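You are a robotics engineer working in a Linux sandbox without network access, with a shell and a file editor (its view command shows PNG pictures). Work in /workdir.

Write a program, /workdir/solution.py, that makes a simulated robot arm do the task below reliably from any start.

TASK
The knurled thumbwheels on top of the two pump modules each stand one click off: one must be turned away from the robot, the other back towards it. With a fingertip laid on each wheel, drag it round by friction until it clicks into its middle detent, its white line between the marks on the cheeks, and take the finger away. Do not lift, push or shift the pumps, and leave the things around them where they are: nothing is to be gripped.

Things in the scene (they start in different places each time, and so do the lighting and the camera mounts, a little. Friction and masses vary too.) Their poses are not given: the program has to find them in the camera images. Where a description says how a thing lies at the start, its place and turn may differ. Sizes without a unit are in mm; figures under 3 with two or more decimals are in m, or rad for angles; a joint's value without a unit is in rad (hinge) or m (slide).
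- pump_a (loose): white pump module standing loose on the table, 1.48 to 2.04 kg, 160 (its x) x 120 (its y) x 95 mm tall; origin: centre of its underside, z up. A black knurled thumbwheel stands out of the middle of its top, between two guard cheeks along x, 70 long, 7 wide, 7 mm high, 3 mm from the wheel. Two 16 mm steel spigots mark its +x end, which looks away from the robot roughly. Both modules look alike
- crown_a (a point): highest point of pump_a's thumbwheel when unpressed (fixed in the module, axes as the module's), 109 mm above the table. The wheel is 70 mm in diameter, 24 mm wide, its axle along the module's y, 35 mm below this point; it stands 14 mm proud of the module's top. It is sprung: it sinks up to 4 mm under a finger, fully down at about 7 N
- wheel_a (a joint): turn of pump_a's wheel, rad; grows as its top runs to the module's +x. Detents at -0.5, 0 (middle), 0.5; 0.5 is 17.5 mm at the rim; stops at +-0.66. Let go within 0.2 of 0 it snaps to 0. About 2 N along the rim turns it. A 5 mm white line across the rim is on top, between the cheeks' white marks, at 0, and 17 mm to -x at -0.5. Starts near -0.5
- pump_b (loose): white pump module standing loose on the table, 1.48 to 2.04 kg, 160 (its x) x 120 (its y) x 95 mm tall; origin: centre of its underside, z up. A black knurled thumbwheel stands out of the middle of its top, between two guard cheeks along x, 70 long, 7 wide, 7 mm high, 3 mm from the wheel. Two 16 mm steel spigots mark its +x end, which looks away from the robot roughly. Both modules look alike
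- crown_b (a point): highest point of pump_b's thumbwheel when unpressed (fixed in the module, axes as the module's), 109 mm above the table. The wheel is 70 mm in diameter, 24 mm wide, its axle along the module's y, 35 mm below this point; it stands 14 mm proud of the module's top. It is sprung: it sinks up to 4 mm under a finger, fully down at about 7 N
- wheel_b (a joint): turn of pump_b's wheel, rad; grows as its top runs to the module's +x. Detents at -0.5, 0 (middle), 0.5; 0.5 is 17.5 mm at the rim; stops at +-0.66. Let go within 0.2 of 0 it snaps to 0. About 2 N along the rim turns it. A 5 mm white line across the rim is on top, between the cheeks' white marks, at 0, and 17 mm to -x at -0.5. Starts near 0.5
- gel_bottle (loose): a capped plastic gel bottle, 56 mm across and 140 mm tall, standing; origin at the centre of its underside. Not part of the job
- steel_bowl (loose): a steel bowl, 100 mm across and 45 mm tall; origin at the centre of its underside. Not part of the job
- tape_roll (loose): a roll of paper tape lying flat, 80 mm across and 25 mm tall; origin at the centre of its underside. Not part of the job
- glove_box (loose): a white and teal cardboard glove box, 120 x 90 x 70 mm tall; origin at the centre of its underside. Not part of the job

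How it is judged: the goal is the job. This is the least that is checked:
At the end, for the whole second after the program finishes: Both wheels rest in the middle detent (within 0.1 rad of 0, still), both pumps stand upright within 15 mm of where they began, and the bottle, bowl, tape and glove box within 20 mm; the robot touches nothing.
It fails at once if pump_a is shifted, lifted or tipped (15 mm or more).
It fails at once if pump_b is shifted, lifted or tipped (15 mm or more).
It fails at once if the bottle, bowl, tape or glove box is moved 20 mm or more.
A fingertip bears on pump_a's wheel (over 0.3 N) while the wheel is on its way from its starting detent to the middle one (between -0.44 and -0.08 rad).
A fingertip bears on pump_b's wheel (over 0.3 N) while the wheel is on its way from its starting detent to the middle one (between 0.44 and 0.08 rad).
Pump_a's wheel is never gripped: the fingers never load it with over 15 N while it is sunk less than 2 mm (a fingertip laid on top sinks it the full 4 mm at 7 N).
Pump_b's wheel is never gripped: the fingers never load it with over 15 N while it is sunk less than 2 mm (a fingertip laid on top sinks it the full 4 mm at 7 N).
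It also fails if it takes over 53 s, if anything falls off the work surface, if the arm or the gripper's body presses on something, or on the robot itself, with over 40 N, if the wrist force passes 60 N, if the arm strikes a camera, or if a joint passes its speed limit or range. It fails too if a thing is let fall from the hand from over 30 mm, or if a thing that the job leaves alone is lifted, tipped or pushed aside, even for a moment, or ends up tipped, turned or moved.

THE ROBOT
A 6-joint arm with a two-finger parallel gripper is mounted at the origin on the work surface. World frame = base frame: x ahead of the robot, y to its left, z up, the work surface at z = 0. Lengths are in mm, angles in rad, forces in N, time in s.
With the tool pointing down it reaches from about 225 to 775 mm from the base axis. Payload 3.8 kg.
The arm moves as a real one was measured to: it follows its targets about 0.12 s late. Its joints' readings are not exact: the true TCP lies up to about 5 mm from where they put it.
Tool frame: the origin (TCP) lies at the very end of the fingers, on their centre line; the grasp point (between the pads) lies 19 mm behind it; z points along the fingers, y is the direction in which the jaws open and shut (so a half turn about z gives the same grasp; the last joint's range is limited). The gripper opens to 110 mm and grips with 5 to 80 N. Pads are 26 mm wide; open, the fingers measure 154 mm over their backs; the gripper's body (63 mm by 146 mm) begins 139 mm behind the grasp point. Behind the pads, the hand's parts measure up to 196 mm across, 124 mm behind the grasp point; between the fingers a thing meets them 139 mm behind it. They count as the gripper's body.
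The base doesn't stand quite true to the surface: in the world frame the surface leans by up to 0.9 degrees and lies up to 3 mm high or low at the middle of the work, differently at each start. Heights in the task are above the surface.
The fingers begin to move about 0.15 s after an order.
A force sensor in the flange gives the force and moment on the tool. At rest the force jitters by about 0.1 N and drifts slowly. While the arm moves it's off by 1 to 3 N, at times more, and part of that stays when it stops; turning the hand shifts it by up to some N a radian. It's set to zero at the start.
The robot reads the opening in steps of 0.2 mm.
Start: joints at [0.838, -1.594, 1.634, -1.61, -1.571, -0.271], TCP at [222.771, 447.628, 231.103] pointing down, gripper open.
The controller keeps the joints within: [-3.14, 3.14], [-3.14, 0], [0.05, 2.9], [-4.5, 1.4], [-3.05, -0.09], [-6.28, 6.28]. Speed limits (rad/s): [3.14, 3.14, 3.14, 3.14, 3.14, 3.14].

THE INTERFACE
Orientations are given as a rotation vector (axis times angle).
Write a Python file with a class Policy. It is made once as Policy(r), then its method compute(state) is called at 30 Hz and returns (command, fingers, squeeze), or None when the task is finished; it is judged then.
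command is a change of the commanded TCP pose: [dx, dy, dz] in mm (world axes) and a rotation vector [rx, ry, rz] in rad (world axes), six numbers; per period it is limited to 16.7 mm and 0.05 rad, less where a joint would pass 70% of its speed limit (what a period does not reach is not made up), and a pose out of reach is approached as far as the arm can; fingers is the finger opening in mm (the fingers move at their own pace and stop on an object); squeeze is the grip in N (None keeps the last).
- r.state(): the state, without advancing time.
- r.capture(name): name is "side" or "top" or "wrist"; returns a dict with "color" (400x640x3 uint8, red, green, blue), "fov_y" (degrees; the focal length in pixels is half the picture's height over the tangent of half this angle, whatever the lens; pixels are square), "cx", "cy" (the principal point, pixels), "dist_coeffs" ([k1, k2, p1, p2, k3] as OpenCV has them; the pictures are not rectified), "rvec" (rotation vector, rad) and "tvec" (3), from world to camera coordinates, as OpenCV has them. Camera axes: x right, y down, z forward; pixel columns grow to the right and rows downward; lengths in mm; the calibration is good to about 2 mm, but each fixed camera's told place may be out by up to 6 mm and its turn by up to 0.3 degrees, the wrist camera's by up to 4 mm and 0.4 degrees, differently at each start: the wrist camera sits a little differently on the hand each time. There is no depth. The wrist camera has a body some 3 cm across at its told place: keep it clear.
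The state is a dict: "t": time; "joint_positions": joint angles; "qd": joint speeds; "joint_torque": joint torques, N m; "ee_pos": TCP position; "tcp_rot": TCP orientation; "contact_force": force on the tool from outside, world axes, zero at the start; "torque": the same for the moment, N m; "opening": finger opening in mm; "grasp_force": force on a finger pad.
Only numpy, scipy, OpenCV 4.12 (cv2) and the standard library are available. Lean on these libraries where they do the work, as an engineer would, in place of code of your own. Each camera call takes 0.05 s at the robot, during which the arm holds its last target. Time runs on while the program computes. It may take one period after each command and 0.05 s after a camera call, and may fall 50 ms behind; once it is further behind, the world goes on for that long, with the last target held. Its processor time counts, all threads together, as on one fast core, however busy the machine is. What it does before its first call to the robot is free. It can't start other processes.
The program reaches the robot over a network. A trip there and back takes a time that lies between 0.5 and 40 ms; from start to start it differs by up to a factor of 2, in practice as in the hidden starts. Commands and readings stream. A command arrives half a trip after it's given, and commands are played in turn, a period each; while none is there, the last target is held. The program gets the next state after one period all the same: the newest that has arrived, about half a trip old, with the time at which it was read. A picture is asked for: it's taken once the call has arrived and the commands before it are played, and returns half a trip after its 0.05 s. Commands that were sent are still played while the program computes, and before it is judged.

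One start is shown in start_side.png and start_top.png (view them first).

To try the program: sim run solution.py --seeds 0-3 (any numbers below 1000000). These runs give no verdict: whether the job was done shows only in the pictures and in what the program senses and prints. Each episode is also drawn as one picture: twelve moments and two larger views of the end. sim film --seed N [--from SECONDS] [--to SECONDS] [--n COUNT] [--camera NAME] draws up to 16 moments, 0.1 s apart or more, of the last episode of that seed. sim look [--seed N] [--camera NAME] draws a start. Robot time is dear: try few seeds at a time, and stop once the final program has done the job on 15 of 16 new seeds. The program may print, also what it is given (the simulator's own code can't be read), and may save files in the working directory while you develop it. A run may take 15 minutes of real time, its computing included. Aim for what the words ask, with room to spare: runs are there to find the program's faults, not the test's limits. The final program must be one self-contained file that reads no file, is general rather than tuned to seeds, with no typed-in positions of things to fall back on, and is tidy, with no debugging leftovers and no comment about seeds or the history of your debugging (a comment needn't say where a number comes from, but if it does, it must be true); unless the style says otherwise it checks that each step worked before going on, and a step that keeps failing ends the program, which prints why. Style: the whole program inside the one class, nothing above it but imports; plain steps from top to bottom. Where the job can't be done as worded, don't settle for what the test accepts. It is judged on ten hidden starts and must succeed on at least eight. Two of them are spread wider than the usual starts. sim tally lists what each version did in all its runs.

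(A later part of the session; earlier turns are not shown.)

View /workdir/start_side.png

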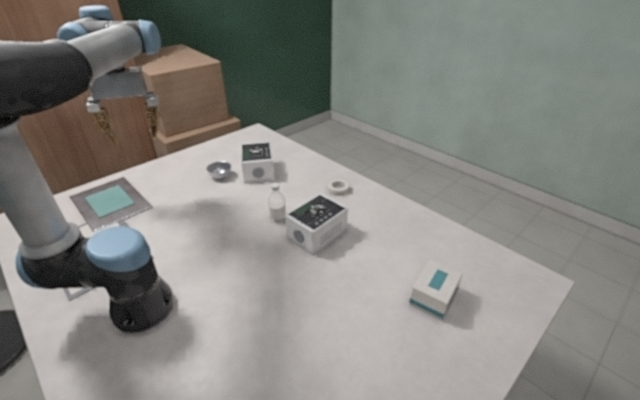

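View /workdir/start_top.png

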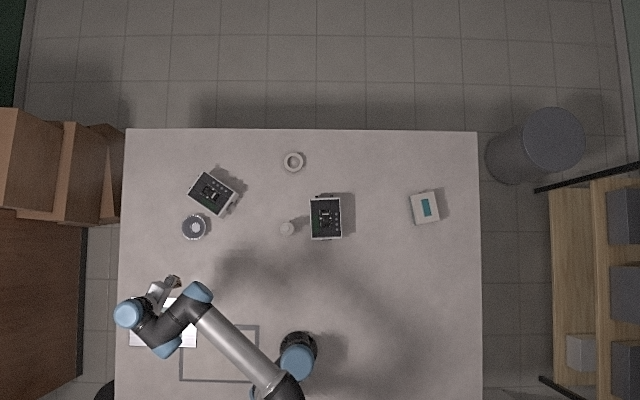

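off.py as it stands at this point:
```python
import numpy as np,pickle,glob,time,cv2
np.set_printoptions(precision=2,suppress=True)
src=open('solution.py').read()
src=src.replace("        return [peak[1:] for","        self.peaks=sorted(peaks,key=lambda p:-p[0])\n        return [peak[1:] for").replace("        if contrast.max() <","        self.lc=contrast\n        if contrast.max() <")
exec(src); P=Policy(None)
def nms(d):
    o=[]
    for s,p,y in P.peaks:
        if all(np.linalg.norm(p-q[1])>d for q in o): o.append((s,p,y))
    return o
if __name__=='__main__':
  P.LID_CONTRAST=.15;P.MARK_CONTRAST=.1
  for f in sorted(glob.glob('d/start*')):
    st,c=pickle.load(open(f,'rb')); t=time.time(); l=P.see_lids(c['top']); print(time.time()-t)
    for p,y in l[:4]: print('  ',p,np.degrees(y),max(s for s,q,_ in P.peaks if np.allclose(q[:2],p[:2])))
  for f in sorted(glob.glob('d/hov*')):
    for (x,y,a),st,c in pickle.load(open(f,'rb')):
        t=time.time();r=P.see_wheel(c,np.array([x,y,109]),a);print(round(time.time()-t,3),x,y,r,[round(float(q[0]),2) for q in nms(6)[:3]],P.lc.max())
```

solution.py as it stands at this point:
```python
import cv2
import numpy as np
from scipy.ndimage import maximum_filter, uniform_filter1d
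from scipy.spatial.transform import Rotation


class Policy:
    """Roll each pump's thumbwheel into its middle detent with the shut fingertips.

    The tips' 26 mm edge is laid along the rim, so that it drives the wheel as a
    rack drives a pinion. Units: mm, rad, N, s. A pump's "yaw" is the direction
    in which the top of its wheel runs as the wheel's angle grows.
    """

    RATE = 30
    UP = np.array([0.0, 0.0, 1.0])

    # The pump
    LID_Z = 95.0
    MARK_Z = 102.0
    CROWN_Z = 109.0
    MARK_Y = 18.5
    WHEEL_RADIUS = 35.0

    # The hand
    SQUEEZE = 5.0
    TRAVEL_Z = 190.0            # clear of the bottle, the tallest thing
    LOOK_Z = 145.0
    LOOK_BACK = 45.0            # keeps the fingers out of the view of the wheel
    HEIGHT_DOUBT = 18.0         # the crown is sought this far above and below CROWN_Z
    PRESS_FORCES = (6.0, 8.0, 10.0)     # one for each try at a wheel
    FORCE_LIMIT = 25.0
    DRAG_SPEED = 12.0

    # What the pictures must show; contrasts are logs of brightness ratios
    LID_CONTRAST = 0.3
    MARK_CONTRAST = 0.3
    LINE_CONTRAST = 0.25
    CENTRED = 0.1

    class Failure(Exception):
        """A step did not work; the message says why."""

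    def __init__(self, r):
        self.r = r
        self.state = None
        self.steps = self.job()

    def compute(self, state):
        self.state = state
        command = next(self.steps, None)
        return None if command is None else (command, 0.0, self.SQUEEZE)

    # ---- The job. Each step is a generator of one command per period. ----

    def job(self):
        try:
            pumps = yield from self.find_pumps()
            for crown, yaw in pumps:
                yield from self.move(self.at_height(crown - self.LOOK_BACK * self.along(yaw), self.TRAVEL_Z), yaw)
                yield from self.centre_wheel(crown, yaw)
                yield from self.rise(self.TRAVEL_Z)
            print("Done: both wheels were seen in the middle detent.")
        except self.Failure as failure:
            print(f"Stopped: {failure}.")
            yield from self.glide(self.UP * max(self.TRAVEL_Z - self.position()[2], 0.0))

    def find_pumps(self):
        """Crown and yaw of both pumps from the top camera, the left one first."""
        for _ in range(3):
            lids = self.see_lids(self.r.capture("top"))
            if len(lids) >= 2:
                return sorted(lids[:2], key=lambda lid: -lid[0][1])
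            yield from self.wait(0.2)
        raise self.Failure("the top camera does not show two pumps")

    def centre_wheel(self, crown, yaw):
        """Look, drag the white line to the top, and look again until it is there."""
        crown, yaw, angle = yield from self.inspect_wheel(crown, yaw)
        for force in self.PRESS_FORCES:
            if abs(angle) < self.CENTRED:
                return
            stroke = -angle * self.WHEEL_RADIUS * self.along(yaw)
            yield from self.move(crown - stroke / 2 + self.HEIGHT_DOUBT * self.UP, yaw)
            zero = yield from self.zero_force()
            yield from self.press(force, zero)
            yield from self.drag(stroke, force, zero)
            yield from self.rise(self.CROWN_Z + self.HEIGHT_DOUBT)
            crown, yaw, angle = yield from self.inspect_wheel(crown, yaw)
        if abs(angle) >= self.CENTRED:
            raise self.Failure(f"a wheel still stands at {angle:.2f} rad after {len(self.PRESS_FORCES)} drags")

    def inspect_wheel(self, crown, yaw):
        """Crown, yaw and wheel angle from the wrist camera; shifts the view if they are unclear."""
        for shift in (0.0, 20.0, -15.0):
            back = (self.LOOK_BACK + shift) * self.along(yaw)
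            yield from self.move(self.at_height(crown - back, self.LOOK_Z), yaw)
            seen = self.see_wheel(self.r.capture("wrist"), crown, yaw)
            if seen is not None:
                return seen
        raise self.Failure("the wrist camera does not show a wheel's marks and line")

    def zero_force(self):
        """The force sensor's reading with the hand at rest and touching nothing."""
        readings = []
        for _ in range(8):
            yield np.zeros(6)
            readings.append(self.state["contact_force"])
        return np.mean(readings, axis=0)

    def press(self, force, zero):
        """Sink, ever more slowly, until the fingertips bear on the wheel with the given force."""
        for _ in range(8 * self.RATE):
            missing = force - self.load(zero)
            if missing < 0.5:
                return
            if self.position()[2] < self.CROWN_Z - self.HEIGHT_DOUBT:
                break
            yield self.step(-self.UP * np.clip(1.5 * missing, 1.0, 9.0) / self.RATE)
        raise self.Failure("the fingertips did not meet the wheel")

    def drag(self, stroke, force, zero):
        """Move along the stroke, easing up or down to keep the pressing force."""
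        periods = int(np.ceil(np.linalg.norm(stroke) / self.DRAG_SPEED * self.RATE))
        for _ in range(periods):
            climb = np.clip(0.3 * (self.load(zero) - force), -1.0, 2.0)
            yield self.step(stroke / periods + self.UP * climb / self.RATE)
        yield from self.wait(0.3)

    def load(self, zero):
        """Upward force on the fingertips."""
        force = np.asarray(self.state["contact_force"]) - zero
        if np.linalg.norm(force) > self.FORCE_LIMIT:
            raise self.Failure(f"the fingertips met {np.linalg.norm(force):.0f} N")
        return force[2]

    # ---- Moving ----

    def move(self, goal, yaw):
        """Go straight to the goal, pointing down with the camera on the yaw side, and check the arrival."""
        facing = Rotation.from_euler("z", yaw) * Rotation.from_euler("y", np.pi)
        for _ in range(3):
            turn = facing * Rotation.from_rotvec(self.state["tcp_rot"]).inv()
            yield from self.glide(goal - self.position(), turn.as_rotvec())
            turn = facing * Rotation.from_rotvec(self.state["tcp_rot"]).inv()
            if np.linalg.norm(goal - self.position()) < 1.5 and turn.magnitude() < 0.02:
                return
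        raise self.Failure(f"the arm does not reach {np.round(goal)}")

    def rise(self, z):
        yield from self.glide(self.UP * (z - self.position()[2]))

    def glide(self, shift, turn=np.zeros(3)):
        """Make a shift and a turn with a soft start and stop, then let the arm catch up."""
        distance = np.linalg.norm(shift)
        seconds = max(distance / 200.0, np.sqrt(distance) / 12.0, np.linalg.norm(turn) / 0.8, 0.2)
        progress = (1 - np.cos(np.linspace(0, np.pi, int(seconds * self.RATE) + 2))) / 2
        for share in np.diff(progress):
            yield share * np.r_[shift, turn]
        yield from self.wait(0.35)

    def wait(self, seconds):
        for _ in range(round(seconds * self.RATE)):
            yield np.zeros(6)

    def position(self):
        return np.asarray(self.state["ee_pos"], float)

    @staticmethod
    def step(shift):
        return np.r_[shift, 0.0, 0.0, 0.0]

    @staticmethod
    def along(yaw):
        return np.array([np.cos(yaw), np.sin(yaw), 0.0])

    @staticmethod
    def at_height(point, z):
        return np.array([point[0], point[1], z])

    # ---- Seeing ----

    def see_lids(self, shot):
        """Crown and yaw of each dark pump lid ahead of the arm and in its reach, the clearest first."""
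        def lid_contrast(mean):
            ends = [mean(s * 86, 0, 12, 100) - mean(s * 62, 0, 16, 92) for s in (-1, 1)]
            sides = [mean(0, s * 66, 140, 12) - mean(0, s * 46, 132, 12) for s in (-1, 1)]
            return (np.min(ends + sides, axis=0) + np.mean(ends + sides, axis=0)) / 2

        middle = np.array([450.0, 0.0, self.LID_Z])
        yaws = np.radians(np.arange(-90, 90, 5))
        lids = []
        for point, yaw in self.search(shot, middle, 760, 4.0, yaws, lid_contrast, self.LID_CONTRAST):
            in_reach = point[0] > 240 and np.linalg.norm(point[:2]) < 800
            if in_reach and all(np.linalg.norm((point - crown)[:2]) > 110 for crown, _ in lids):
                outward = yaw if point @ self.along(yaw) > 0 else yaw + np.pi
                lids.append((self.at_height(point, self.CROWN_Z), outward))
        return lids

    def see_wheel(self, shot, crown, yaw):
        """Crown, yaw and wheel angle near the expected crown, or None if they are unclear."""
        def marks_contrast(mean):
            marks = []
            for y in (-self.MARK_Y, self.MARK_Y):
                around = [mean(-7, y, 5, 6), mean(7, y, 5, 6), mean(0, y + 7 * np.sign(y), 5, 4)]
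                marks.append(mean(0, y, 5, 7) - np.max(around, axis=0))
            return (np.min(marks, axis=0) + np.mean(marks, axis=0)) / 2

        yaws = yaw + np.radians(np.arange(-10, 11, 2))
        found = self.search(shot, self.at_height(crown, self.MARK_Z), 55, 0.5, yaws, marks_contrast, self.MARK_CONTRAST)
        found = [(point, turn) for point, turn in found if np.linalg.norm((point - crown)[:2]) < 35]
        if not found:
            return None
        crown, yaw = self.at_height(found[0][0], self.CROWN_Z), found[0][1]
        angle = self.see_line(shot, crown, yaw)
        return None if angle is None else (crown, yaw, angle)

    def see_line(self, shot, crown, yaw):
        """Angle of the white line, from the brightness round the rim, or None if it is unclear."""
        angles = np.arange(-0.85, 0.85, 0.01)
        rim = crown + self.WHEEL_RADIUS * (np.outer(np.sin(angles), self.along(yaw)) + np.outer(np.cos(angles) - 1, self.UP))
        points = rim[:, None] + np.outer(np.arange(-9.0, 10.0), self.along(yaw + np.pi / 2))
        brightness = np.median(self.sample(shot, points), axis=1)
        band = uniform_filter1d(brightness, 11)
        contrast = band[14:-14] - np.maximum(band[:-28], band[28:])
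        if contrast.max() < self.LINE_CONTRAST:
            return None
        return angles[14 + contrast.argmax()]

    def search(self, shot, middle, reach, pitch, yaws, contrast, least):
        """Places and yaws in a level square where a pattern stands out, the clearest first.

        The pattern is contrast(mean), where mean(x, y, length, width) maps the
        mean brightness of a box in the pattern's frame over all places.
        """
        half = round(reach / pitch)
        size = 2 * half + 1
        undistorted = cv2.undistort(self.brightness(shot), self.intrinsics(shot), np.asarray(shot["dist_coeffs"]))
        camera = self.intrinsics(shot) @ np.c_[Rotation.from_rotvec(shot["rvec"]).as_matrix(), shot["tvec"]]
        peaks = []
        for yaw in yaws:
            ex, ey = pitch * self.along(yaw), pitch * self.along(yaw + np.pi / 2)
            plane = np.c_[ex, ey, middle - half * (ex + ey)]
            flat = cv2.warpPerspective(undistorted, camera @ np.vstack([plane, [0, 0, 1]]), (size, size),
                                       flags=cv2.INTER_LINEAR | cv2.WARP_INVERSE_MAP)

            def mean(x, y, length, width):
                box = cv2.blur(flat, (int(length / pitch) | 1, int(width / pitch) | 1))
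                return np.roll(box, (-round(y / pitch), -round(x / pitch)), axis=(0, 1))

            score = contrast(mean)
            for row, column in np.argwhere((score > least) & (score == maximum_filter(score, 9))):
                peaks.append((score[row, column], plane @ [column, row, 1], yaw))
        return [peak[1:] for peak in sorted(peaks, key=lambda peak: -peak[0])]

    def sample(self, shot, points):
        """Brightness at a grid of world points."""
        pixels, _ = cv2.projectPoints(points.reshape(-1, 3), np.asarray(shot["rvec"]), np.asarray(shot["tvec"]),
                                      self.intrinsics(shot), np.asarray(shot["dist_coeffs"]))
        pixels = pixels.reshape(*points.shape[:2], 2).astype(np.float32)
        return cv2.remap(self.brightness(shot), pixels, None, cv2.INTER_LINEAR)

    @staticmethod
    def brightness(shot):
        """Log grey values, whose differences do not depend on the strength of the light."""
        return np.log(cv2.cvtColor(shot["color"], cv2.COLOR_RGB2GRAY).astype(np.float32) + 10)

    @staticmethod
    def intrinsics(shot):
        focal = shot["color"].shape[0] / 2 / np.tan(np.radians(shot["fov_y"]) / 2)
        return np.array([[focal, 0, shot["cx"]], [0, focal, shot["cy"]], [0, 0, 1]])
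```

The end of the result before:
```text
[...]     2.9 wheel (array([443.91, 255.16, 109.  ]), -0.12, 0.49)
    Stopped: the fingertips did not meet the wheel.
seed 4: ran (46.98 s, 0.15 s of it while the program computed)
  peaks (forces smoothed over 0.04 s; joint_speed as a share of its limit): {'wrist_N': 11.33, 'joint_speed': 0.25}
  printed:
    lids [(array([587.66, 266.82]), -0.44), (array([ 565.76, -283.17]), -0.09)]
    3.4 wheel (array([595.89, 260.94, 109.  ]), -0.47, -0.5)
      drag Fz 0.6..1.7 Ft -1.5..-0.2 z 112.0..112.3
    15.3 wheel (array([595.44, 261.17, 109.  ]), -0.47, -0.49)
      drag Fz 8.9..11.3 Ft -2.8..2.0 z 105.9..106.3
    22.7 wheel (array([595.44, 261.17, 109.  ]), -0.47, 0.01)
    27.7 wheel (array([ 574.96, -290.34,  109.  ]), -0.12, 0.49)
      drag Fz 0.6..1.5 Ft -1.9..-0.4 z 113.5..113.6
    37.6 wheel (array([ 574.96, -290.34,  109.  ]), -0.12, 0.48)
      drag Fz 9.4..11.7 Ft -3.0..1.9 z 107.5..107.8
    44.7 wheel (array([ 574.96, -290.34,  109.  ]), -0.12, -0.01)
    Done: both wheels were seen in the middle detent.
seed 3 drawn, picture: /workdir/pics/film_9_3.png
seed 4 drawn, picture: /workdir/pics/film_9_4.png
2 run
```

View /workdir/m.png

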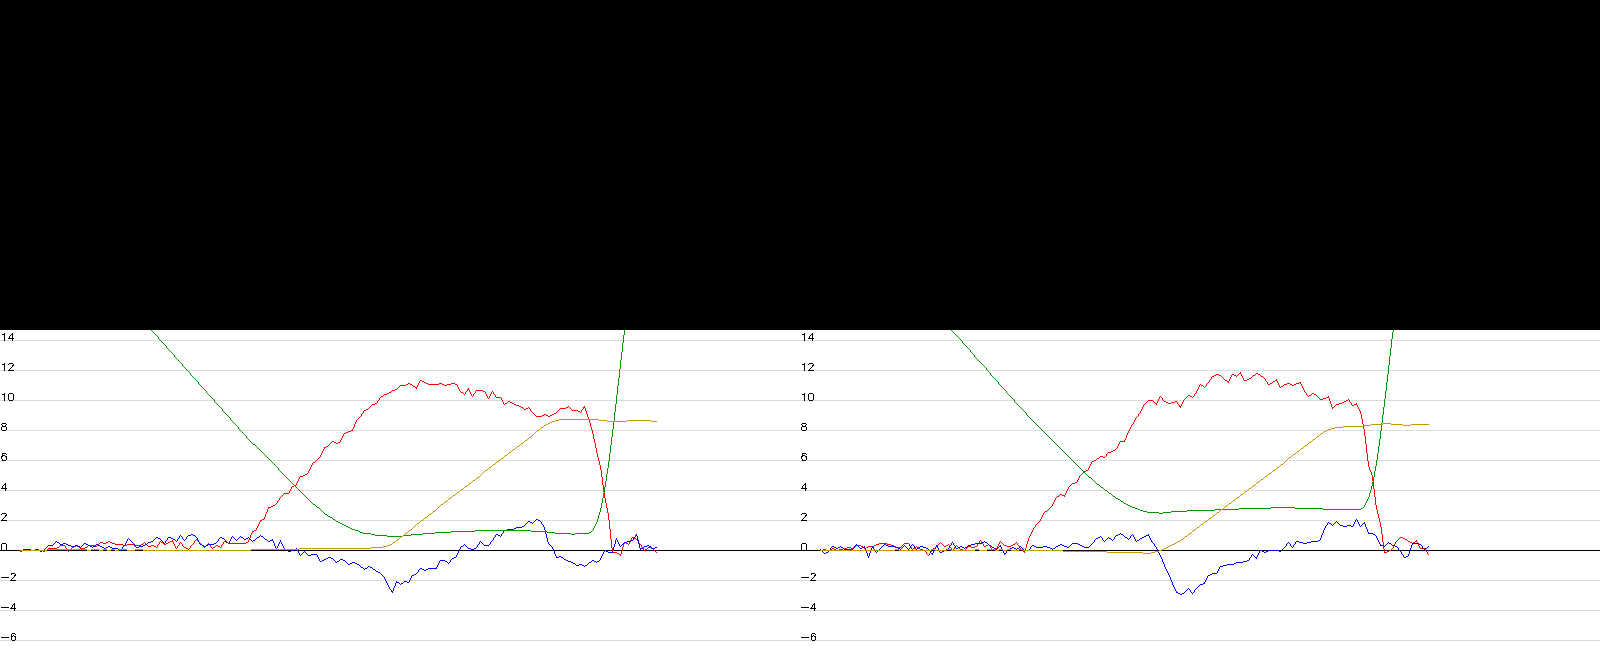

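```bash
cd /workdir; cat > off2.py <<'E'
from off import *
import sys
P.LID_CONTRAST=.15;P.MARK_CONTRAST=.1
crops=[]
for f in sorted(glob.glob('d/run*'))[-int(sys.argv[1]):]:
    for s in pickle.load(open(f,'rb'))[1]:
        if s[0]=='top':
            l=P.see_lids(s[1]); print('\nlids',[round(float(max(s for s,q,_ in P.peaks if np.allclose(q[:2],p[:2]))),2) for p,y in l[:3]],end=' | ')
        else:
            r=P.see_wheel(*s[1:4]); k=P.lc.argmax(); c=P.lc.copy(); c[max(k-14,0):k+15]=-1
            print('m',[round(float(q[0]),2) for q in nms(6)[:2]],'l %.2f %.2f'%(P.lc.max(),c.max()),end=' | ')
            crops.append(s[1]['color'][50:210,220:380])
while len(crops)%8: crops.append(crops[0]*0)
cv2.imwrite('m.png',np.vstack([np.hstack(crops[i:i+8]) for i in range(0,len(crops),8)])[...,::-1])
E
python3 off2.py 5
for s in $(seq 100 123); do sim look --seed $s --camera top; done > looks.txt
python3 - <<'E'
from off import *
st,c=pickle.load(open(sorted(glob.glob('d/start*'))[0],'rb')); c=c['top']; P.LID_CONTRAST=.15
o=[]
for l in open('looks.txt'):
    im=cv2.imread(l.split()[-1]); c['color']=im[...,::-1].copy(); o.append(im[110:300,110:500])
    l=P.see_lids(c); print([(p[:2].round().tolist(),int(np.degrees(y)),round(float(max(s for s,q,_ in P.peaks if np.allclose(q[:2],p[:2]))),2)) for p,y in l[:3]])
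cv2.imwrite('m2.png',np.vstack([np.hstack(o[i:i+4]) for i in range(0,24,4)]))
E
```

View /workdir/m.png

View /workdir/m2.png

```text

lids [0.94, 0.71, 0.19] | m [0.89, 0.23] l 0.97 0.03 | m [0.83, 0.33] l 1.03 0.01 | m [0.92, 0.28] l 1.03 0.02 | m [0.89, 0.32] l 1.06 0.01 | 
lids [0.72, 0.62, 0.15] | m [0.84, 0.24] l 1.05 0.09 | m [0.82, 0.31] l 0.90 -0.01 | m [0.85, 0.28] l 0.98 0.05 | m [0.84, 0.29] l 1.02 -0.01 | 
lids [0.84, 0.78, 0.15] | m [0.57, 0.25] l 0.76 0.09 | m [0.61, 0.27] l 0.65 0.04 | m [0.69, 0.19] l 0.85 0.03 | m [0.67, 0.28] l 0.90 -0.00 | 
lids [0.71, 0.61, 0.19] | m [0.84, 0.28] l 1.00 0.07 | 
lids [0.71, 0.5, 0.16] | m [0.82, 0.19] l 0.86 0.04 | m [0.83, 0.22] l 0.91 0.02 | m [0.83, 0.22] l 0.95 0.01 | m [0.67, 0.25] l 0.91 0.16 | m [0.76, 0.22] l 0.93 0.10 | m [0.75, 0.28] l 0.80 0.10 | [([606.0, -257.0], 45, 0.54), ([521.0, 291.0], -45, 0.49), ([285.0, -744.0], 10, 0.15)]
[([613.0, 203.0], 10, 0.77), ([578.0, -224.0], 0, 0.63), ([245.0, 411.0], 85, 0.2)]
[([614.0, 357.0], -20, 0.54), ([462.0, -250.0], 10, 0.49), ([556.0, -411.0], 14, 0.16)]
[([540.0, -249.0], 25, 0.71), ([472.0, 126.0], 10, 0.7), ([270.0, -751.0], 10, 0.2)]
[([638.0, 243.0], -25, 0.84), ([587.0, -215.0], -14, 0.64), ([555.0, -441.0], -10, 0.17)]
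[([555.0, -250.0], 10, 0.77), ([606.0, 216.0], 0, 0.65), ([582.0, -491.0], 250, 0.19)]
[([528.0, -290.0], 14, 0.71), ([692.0, 130.0], -25, 0.62), ([289.0, -727.0], 260, 0.19)]
[([561.0, 152.0], -14, 0.71), ([507.0, -213.0], 59, 0.66), ([250.0, 526.0], 59, 0.21)]
[([444.0, -342.0], 5, 0.78), ([552.0, 339.0], 20, 0.75)]
[([559.0, 165.0], 10, 0.77), ([552.0, -255.0], -25, 0.64), ([245.0, 530.0], 35, 0.19)]
[([668.0, 168.0], 5, 0.73), ([459.0, -188.0], 14, 0.7), ([544.0, -418.0], 10, 0.18)]
[([410.0, 112.0], 0, 0.73), ([623.0, -311.0], 10, 0.69), ([279.0, 737.0], 80, 0.15)]
[([554.0, -275.0], -40, 0.76), ([533.0, 233.0], -59, 0.66), ([578.0, 404.0], -10, 0.2)]
[([610.0, 253.0], 35, 0.61), ([599.0, -162.0], -25, 0.55)]
[([617.0, -251.0], -5, 0.86), ([586.0, 76.0], 0, 0.75), ([346.0, -705.0], 260, 0.18)]
[([466.0, -360.0], 0, 0.77), ([596.0, 152.0], -5, 0.58), ([597.0, -470.0], 245, 0.15)]
[([597.0, -141.0], 10, 0.53), ([615.0, 326.0], 40, 0.48)]
[([414.0, -182.0], -25, 0.77), ([507.0, 310.0], 20, 0.66), ([558.0, -440.0], 0, 0.26)]
[([539.0, -189.0], 5, 0.67), ([601.0, 348.0], 25, 0.64)]
[([631.0, 260.0], -45, 0.85), ([667.0, -164.0], -20, 0.7)]
[([494.0, 168.0], 0, 0.76), ([586.0, -252.0], -35, 0.72), ([334.0, -703.0], 260, 0.15)]
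[([496.0, -184.0], -29, 0.55), ([618.0, 146.0], 20, 0.52), ([513.0, 444.0], -5, 0.19)]
[([565.0, -248.0], -40, 0.48), ([555.0, 217.0], -20, 0.4)]
[([580.0, -98.0], -20, 0.65), ([663.0, 249.0], -25, 0.58)]
```

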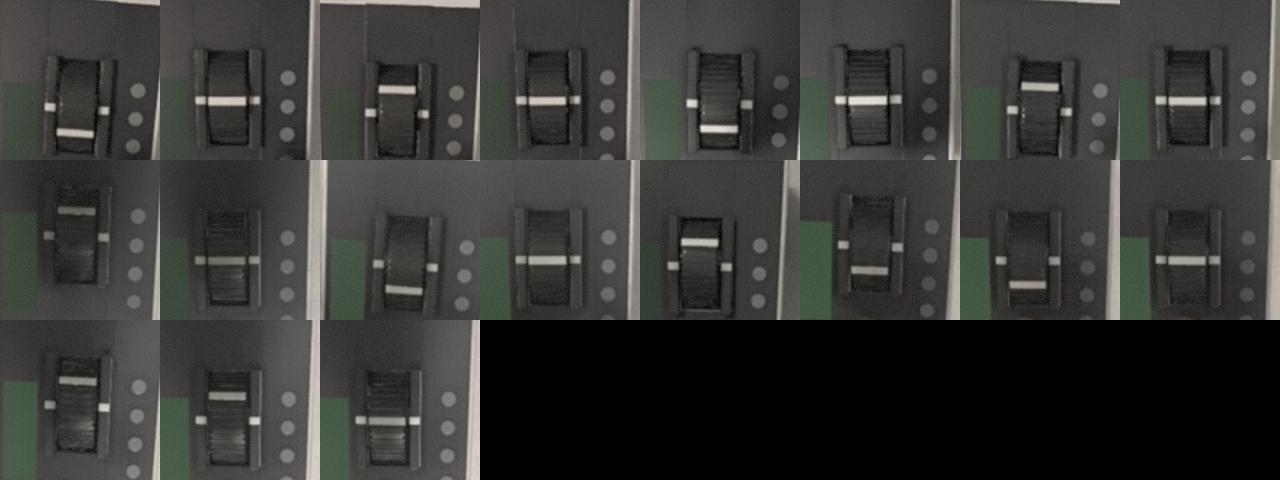

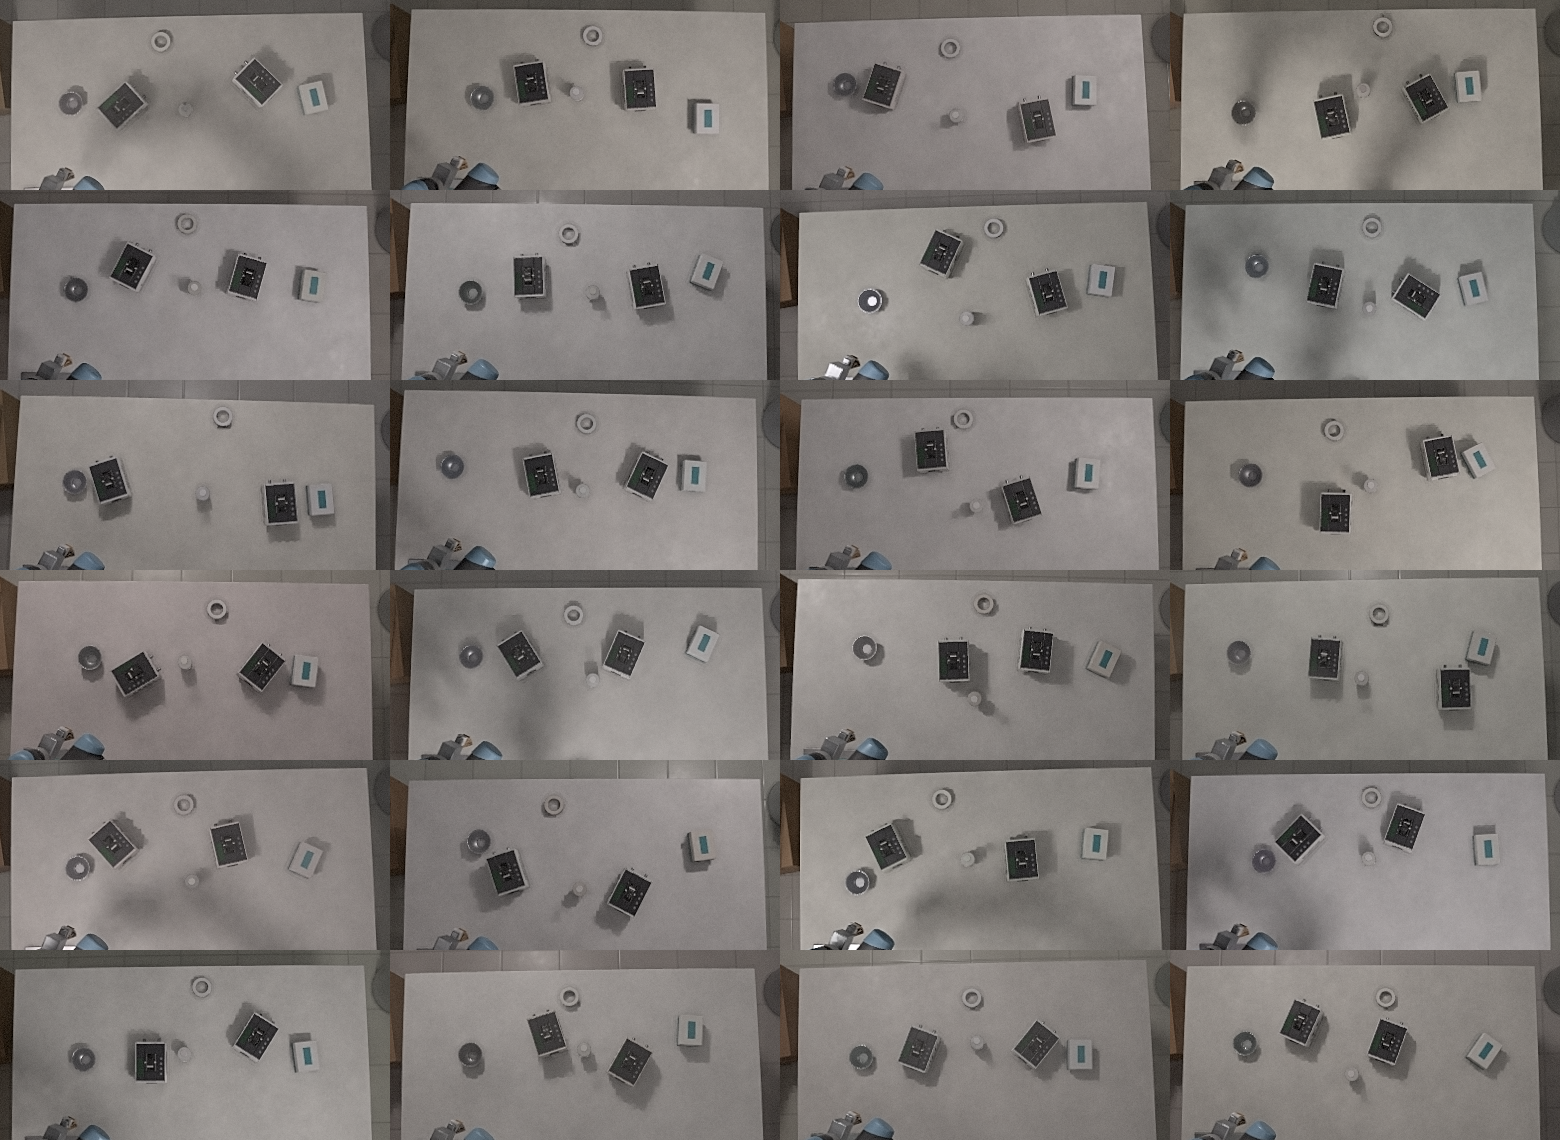

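```bash
cd /workdir; python3 - <<'E'
s=open('solution.py').read()
s=s.replace("LID_CONTRAST = 0.3","LID_CONTRAST = 0.2")
s=s.replace("    CENTRED = 0.1\n","    CENTRED = 0.1\n    PUMP_SHIFT_LIMIT = 6.0\n")
a=s.index("    def centre_wheel"); b=s.index("    def inspect_wheel")
s=s[:a]+'''    def centre_wheel(self, crown, yaw):
        """Look, drag the white line to the top, and look again; press harder if the wheel slipped."""
        crown, yaw, angle = yield from self.inspect_wheel(crown, yaw)
        first_crown = crown
        for force in self.PRESS_FORCES:
            stroke = -angle * self.WHEEL_RADIUS * self.along(yaw)
            yield from self.move(crown - stroke / 2 + self.HEIGHT_DOUBT * self.UP, yaw)
            if self.state["opening"] > 3.0:
                raise self.Failure("the fingers did not shut")
            zero = yield from self.zero_force()
            yield from self.press(force, zero)
            yield from self.drag(stroke, force, zero)
            yield from self.rise(self.CROWN_Z + self.HEIGHT_DOUBT)

            before = angle
            crown, yaw, angle = yield from self.inspect_wheel(crown, yaw)
            shift = np.linalg.norm(crown - first_crown)
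            print(f"Dragged at {force:.0f} N: wheel from {before:+.2f} to {angle:+.2f} rad, pump within {shift:.1f} mm.")
            if shift > self.PUMP_SHIFT_LIMIT:
                raise self.Failure("a pump has shifted")
            if abs(angle) < self.CENTRED:
                return
        raise self.Failure(f"a wheel is still off its middle detent after {len(self.PRESS_FORCES)} drags")

'''+s[b:]
s=s.replace('''                yield from self.move(self.at_height(crown - self.LOOK_BACK * self.along(yaw), self.TRAVEL_Z), yaw)
''','''                above = self.at_height(crown - self.LOOK_BACK * self.along(yaw), self.TRAVEL_Z)
                yield from self.move(above, yaw)
''')
open('solution.py','w').write(s)
E
sim run solution.py --seeds 115-122
```

```text
seed 115: ran (26.37 s, 0.17 s of it while the program computed)
  peaks (forces smoothed over 0.04 s; joint_speed as a share of its limit): {'wrist_N': 6.37, 'joint_speed': 0.23}
  printed:
    Dragged at 6 N: wheel from +0.49 to +0.01 rad, pump within 0.0 mm.
    Dragged at 6 N: wheel from -0.48 to +0.01 rad, pump within 0.0 mm.
    Done: both wheels were seen in the middle detent.
seed 116: ran (24.9 s, 0.17 s of it while the program computed)
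  peaks (forces smoothed over 0.04 s; joint_speed as a share of its limit): {'wrist_N': 6.36, 'joint_speed': 0.18}
  printed:
    Dragged at 6 N: wheel from -0.50 to +0.00 rad, pump within 0.5 mm.
    Dragged at 6 N: wheel from +0.49 to -0.01 rad, pump within 0.5 mm.
    Done: both wheels were seen in the middle detent.
seed 117: ran (24.96 s, 0.16 s of it while the program computed)
  peaks (forces smoothed over 0.04 s; joint_speed as a share of its limit): {'wrist_N': 6.51, 'joint_speed': 0.24}
  printed:
    Dragged at 6 N: wheel from -0.48 to +0.02 rad, pump within 0.5 mm.
    Dragged at 6 N: wheel from +0.49 to +0.01 rad, pump within 0.5 mm.
    Done: both wheels were seen in the middle detent.
seed 118: ran (25.72 s, 0.06 s of it while the program computed)
  peaks (forces smoothed over 0.04 s; joint_speed as a share of its limit): {'wrist_N': 6.2, 'joint_speed': 0.2}
  printed:
    Dragged at 6 N: wheel from +0.50 to +0.00 rad, pump within 0.5 mm.
    Dragged at 6 N: wheel from -0.49 to -0.01 rad, pump within 0.5 mm.
    Done: both wheels were seen in the middle detent.
seed 119: ran (26.17 s, 0.17 s of it while the program computed)
  peaks (forces smoothed over 0.04 s; joint_speed as a share of its limit): {'wrist_N': 6.68, 'joint_speed': 0.28}
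  printed:
    Dragged at 6 N: wheel from -0.50 to +0.01 rad, pump within 0.7 mm.
    Dragged at 6 N: wheel from +0.48 to +0.00 rad, pump within 0.5 mm.
    Done: both wheels were seen in the middle detent.
seed 120: ran (26.13 s, 0.17 s of it while the program computed)
  peaks (forces smoothed over 0.04 s; joint_speed as a share of its limit): {'wrist_N': 6.26, 'joint_speed': 0.22}
  printed:
    Dragged at 6 N: wheel from -0.48 to +0.00 rad, pump within 1.0 mm.
    Dragged at 6 N: wheel from +0.49 to +0.01 rad, pump within 0.0 mm.
    Done: both wheels were seen in the middle detent.
seed 121: ran (25.73 s, 0.17 s of it while the program computed)
  peaks (forces smoothed over 0.04 s; joint_speed as a share of its limit): {'wrist_N': 6.28, 'joint_speed': 0.19}
  printed:
    Dragged at 6 N: wheel from -0.49 to +0.01 rad, pump within 0.0 mm.
    Dragged at 6 N: wheel from +0.50 to +0.01 rad, pump within 0.5 mm.
    Done: both wheels were seen in the middle detent.
seed 122: ran (25.88 s, 0.17 s of it while the program computed)
  peaks (forces smoothed over 0.04 s; joint_speed as a share of its limit): {'wrist_N': 6.02, 'joint_speed': 0.22}
  printed:
    Dragged at 6 N: wheel from -0.48 to +0.01 rad, pump within 0.7 mm.
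    Dragged at 6 N: wheel from +0.49 to -0.01 rad, pump within 0.5 mm.
    Done: both wheels were seen in the middle detent.
seed 115 drawn, picture: /workdir/pics/film_17_115.png
seed 116 drawn, picture: /workdir/pics/film_17_116.png
seed 117 drawn, picture: /workdir/pics/film_17_117.png
seed 118 drawn, picture: /workdir/pics/film_17_118.png
seed 119 drawn, picture: /workdir/pics/film_17_119.png
seed 120 drawn, picture: /workdir/pics/film_17_120.png
seed 121 drawn, picture: /workdir/pics/film_17_121.png
seed 122 drawn, picture: /workdir/pics/film_17_122.png
8 run
```

```bash
cd /workdir; sim run solution.py --seeds 5000-5007 | grep -v drawn; sim tally; python3 - <<'E'
import cv2,glob,numpy as np
seeds=list(range(115,123))+list(range(5000,5008))
T=[]
for s in seeds:
    im=cv2.imread(sorted(glob.glob(f'pics/film_*_{s}.png'))[-1])
    t=np.hstack([im[0:225,0:300],im[450:675,900:1200],im[715:940,170:370]]); T.append(t)
cv2.imwrite('m.png',np.vstack([np.hstack(T[i:i+2]) for i in range(0,16,2)]))
E
```

View /workdir/m.png

```text
seed 5000: ran (25.71 s, 0.21 s of it while the program computed)
  peaks (forces smoothed over 0.04 s; joint_speed as a share of its limit): {'wrist_N': 6.29, 'joint_speed': 0.21}
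  printed:
    Dragged at 6 N: wheel from +0.48 to +0.00 rad, pump within 0.5 mm.
    Dragged at 6 N: wheel from -0.48 to +0.01 rad, pump within 0.0 mm.
    Done: both wheels were seen in the middle detent.
seed 5001: ran (25.54 s, 0.21 s of it while the program computed)
  peaks (forces smoothed over 0.04 s; joint_speed as a share of its limit): {'wrist_N': 6.06, 'joint_speed': 0.19}
  printed:
    Dragged at 6 N: wheel from +0.49 to +0.01 rad, pump within 0.5 mm.
    Dragged at 6 N: wheel from -0.48 to +0.00 rad, pump within 0.0 mm.
    Done: both wheels were seen in the middle detent.
seed 5002: ran (25.47 s, 0.14 s of it while the program computed)
  peaks (forces smoothed over 0.04 s; joint_speed as a share of its limit): {'wrist_N': 5.96, 'joint_speed': 0.23}
  printed:
    Dragged at 6 N: wheel from -0.49 to +0.01 rad, pump within 0.0 mm.
    Dragged at 6 N: wheel from +0.49 to +0.01 rad, pump within 0.0 mm.
    Done: both wheels were seen in the middle detent.
seed 5003: ran (25.61 s, 0.17 s of it while the program computed)
  peaks (forces smoothed over 0.04 s; joint_speed as a share of its limit): {'wrist_N': 6.24, 'joint_speed': 0.22}
  printed:
    Dragged at 6 N: wheel from -0.50 to +0.00 rad, pump within 0.5 mm.
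    Dragged at 6 N: wheel from +0.49 to +0.00 rad, pump within 0.0 mm.
    Done: both wheels were seen in the middle detent.
seed 5004: ran (26.72 s, 0.15 s of it while the program computed)
  peaks (forces smoothed over 0.04 s; joint_speed as a share of its limit): {'wrist_N': 6.5, 'joint_speed': 0.21}
  printed:
    Dragged at 6 N: wheel from +0.49 to -0.01 rad, pump within 0.0 mm.
    Dragged at 6 N: wheel from -0.49 to +0.00 rad, pump within 0.0 mm.
    Done: both wheels were seen in the middle detent.
seed 5005: ran (26.34 s, 0.17 s of it while the program computed)
  peaks (forces smoothed over 0.04 s; joint_speed as a share of its limit): {'wrist_N': 6.11, 'joint_speed': 0.3}
  printed:
    Dragged at 6 N: wheel from +0.49 to +0.01 rad, pump within 0.7 mm.
    Dragged at 6 N: wheel from -0.50 to +0.01 rad, pump within 0.5 mm.
    Done: both wheels were seen in the middle detent.
seed 5006: ran (26.4 s, 0.13 s of it while the program computed)
  peaks (forces smoothed over 0.04 s; joint_speed as a share of its limit): {'wrist_N': 6.05, 'joint_speed': 0.28}
  printed:
    Dragged at 6 N: wheel from -0.49 to +0.01 rad, pump within 0.0 mm.
    Dragged at 6 N: wheel from +0.48 to +0.00 rad, pump within 0.0 mm.
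    Done: both wheels were seen in the middle detent.
seed 5007: ran (26.39 s, 0.16 s of it while the program computed)
  peaks (forces smoothed over 0.04 s; joint_speed as a share of its limit): {'wrist_N': 6.21, 'joint_speed': 0.2}
  printed:
    Dragged at 6 N: wheel from +0.48 to +0.00 rad, pump within 0.0 mm.
    Dragged at 6 N: wheel from -0.50 to +0.00 rad, pump within 0.5 mm.
    Done: both wheels were seen in the middle detent.
8 run
version 1, e0.py: 2 runs, on seeds 0-1; peak wrist force 0 N, highest fall 0 mm, largest shift of a thing to be left alone 0 mm
version 2, e1.py: 2 runs, on seeds 0-1; peak wrist force 2 N, highest fall 0 mm, largest shift of a thing to be left alone 0 mm
version 3, dbg.py: 3 runs, on seeds 0-2; peak wrist force 7 N, highest fall 0 mm, largest shift of a thing to be left alone 0 mm
version 4, dbg2.py: 2 runs, on seeds 3-4; peak wrist force 11 N, highest fall 0 mm, largest shift of a thing to be left alone 0 mm
version 5, solution.py as it stands: 16 runs, on seeds 115-122,5000-5007; peak wrist force 7 N, highest fall 0 mm, largest shift of a thing to be left alone 0 mm
```

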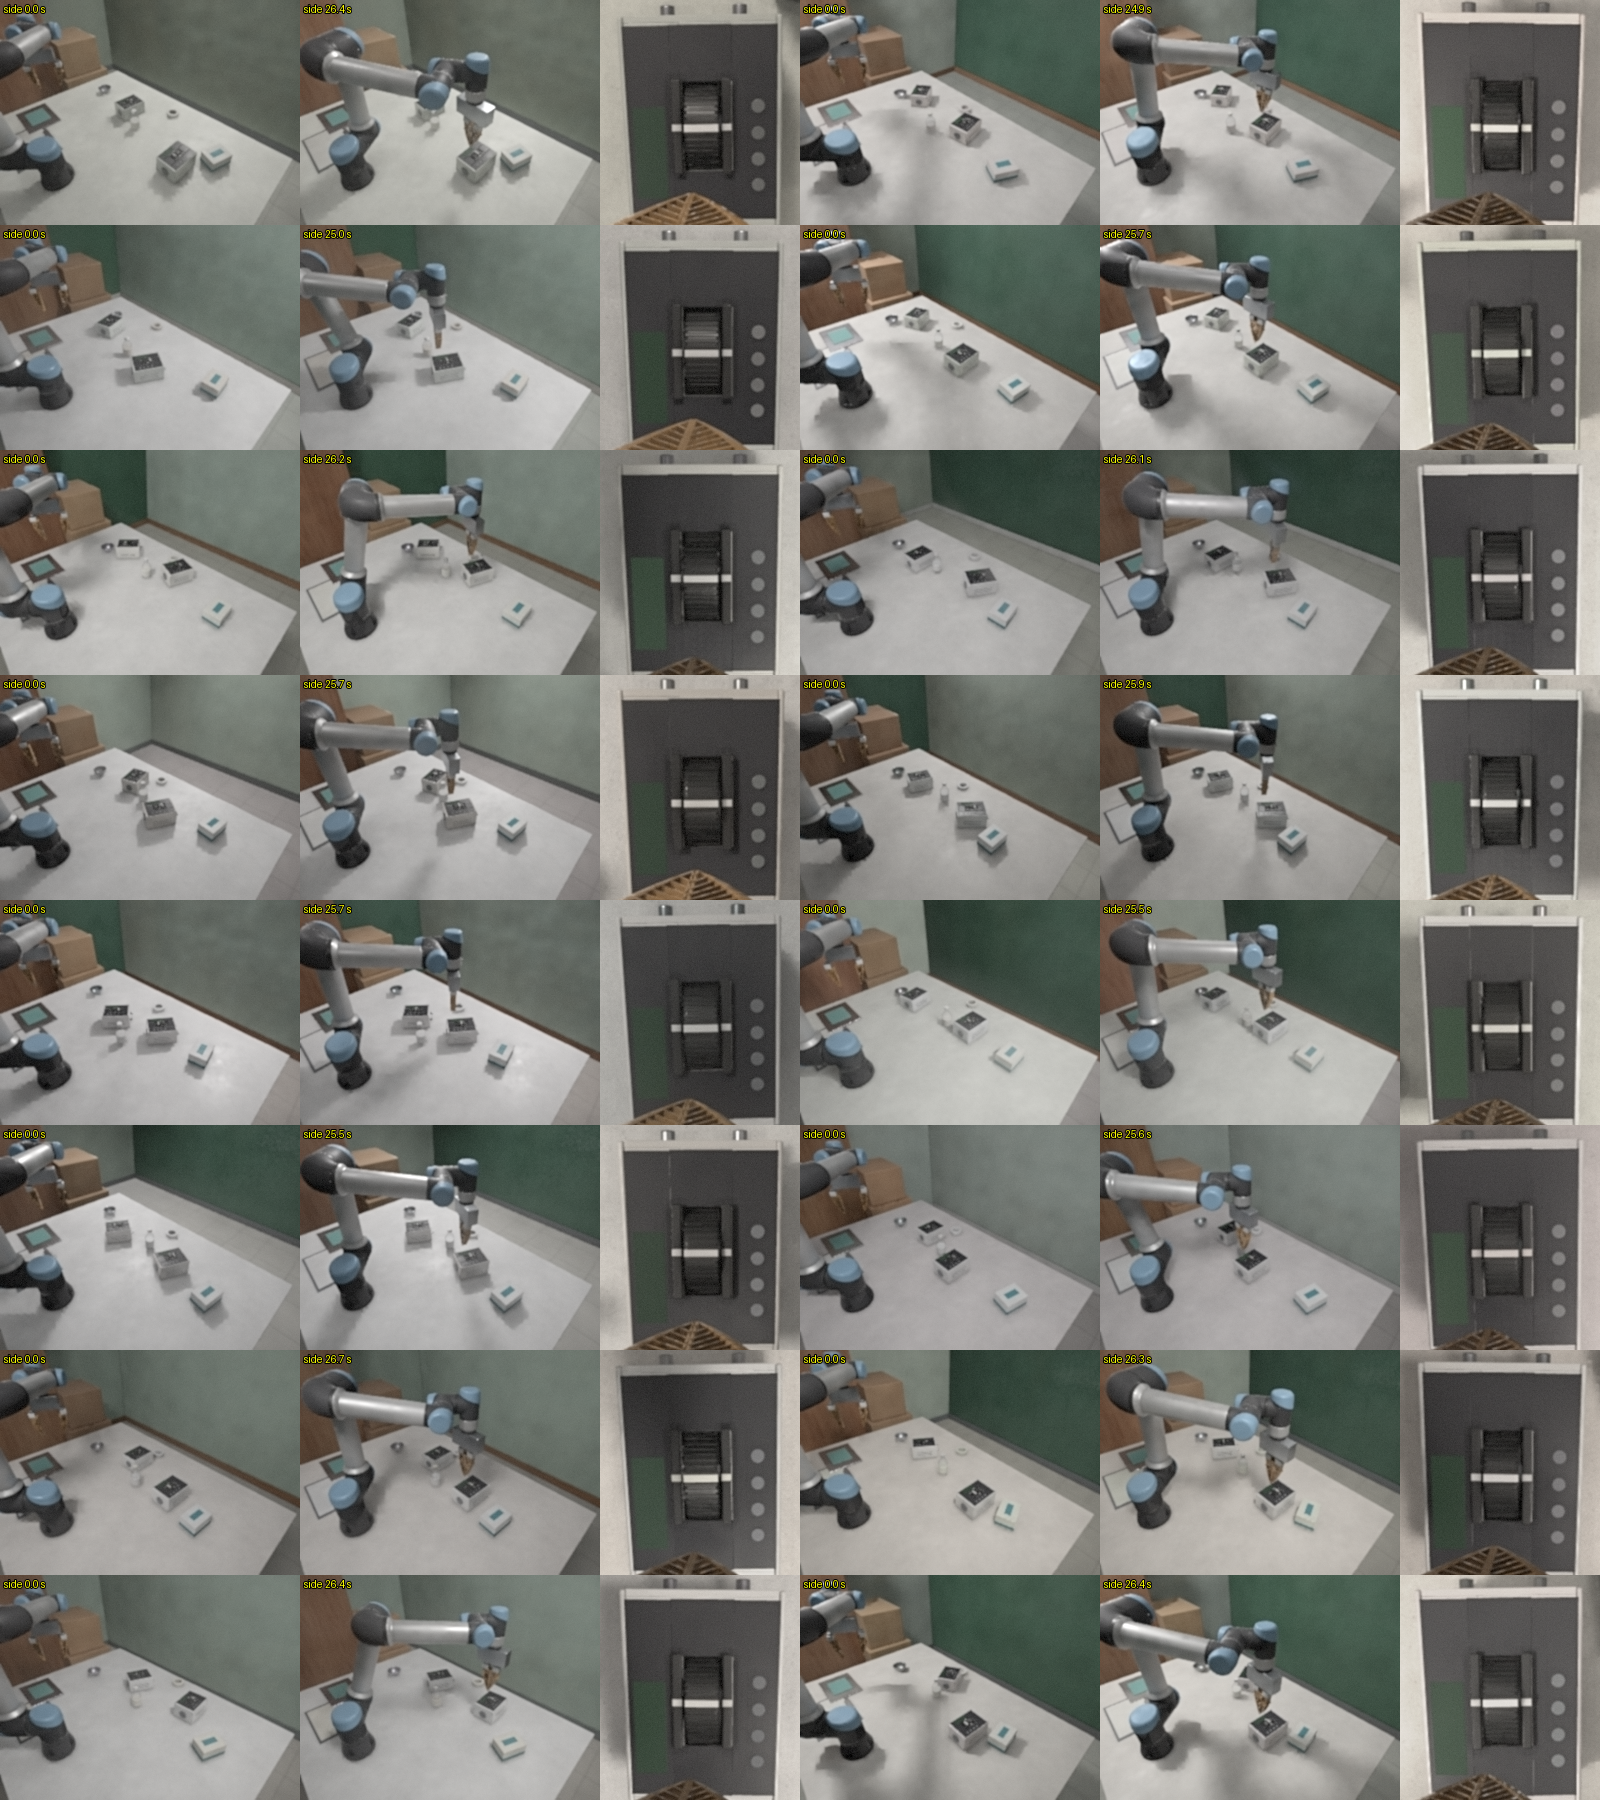

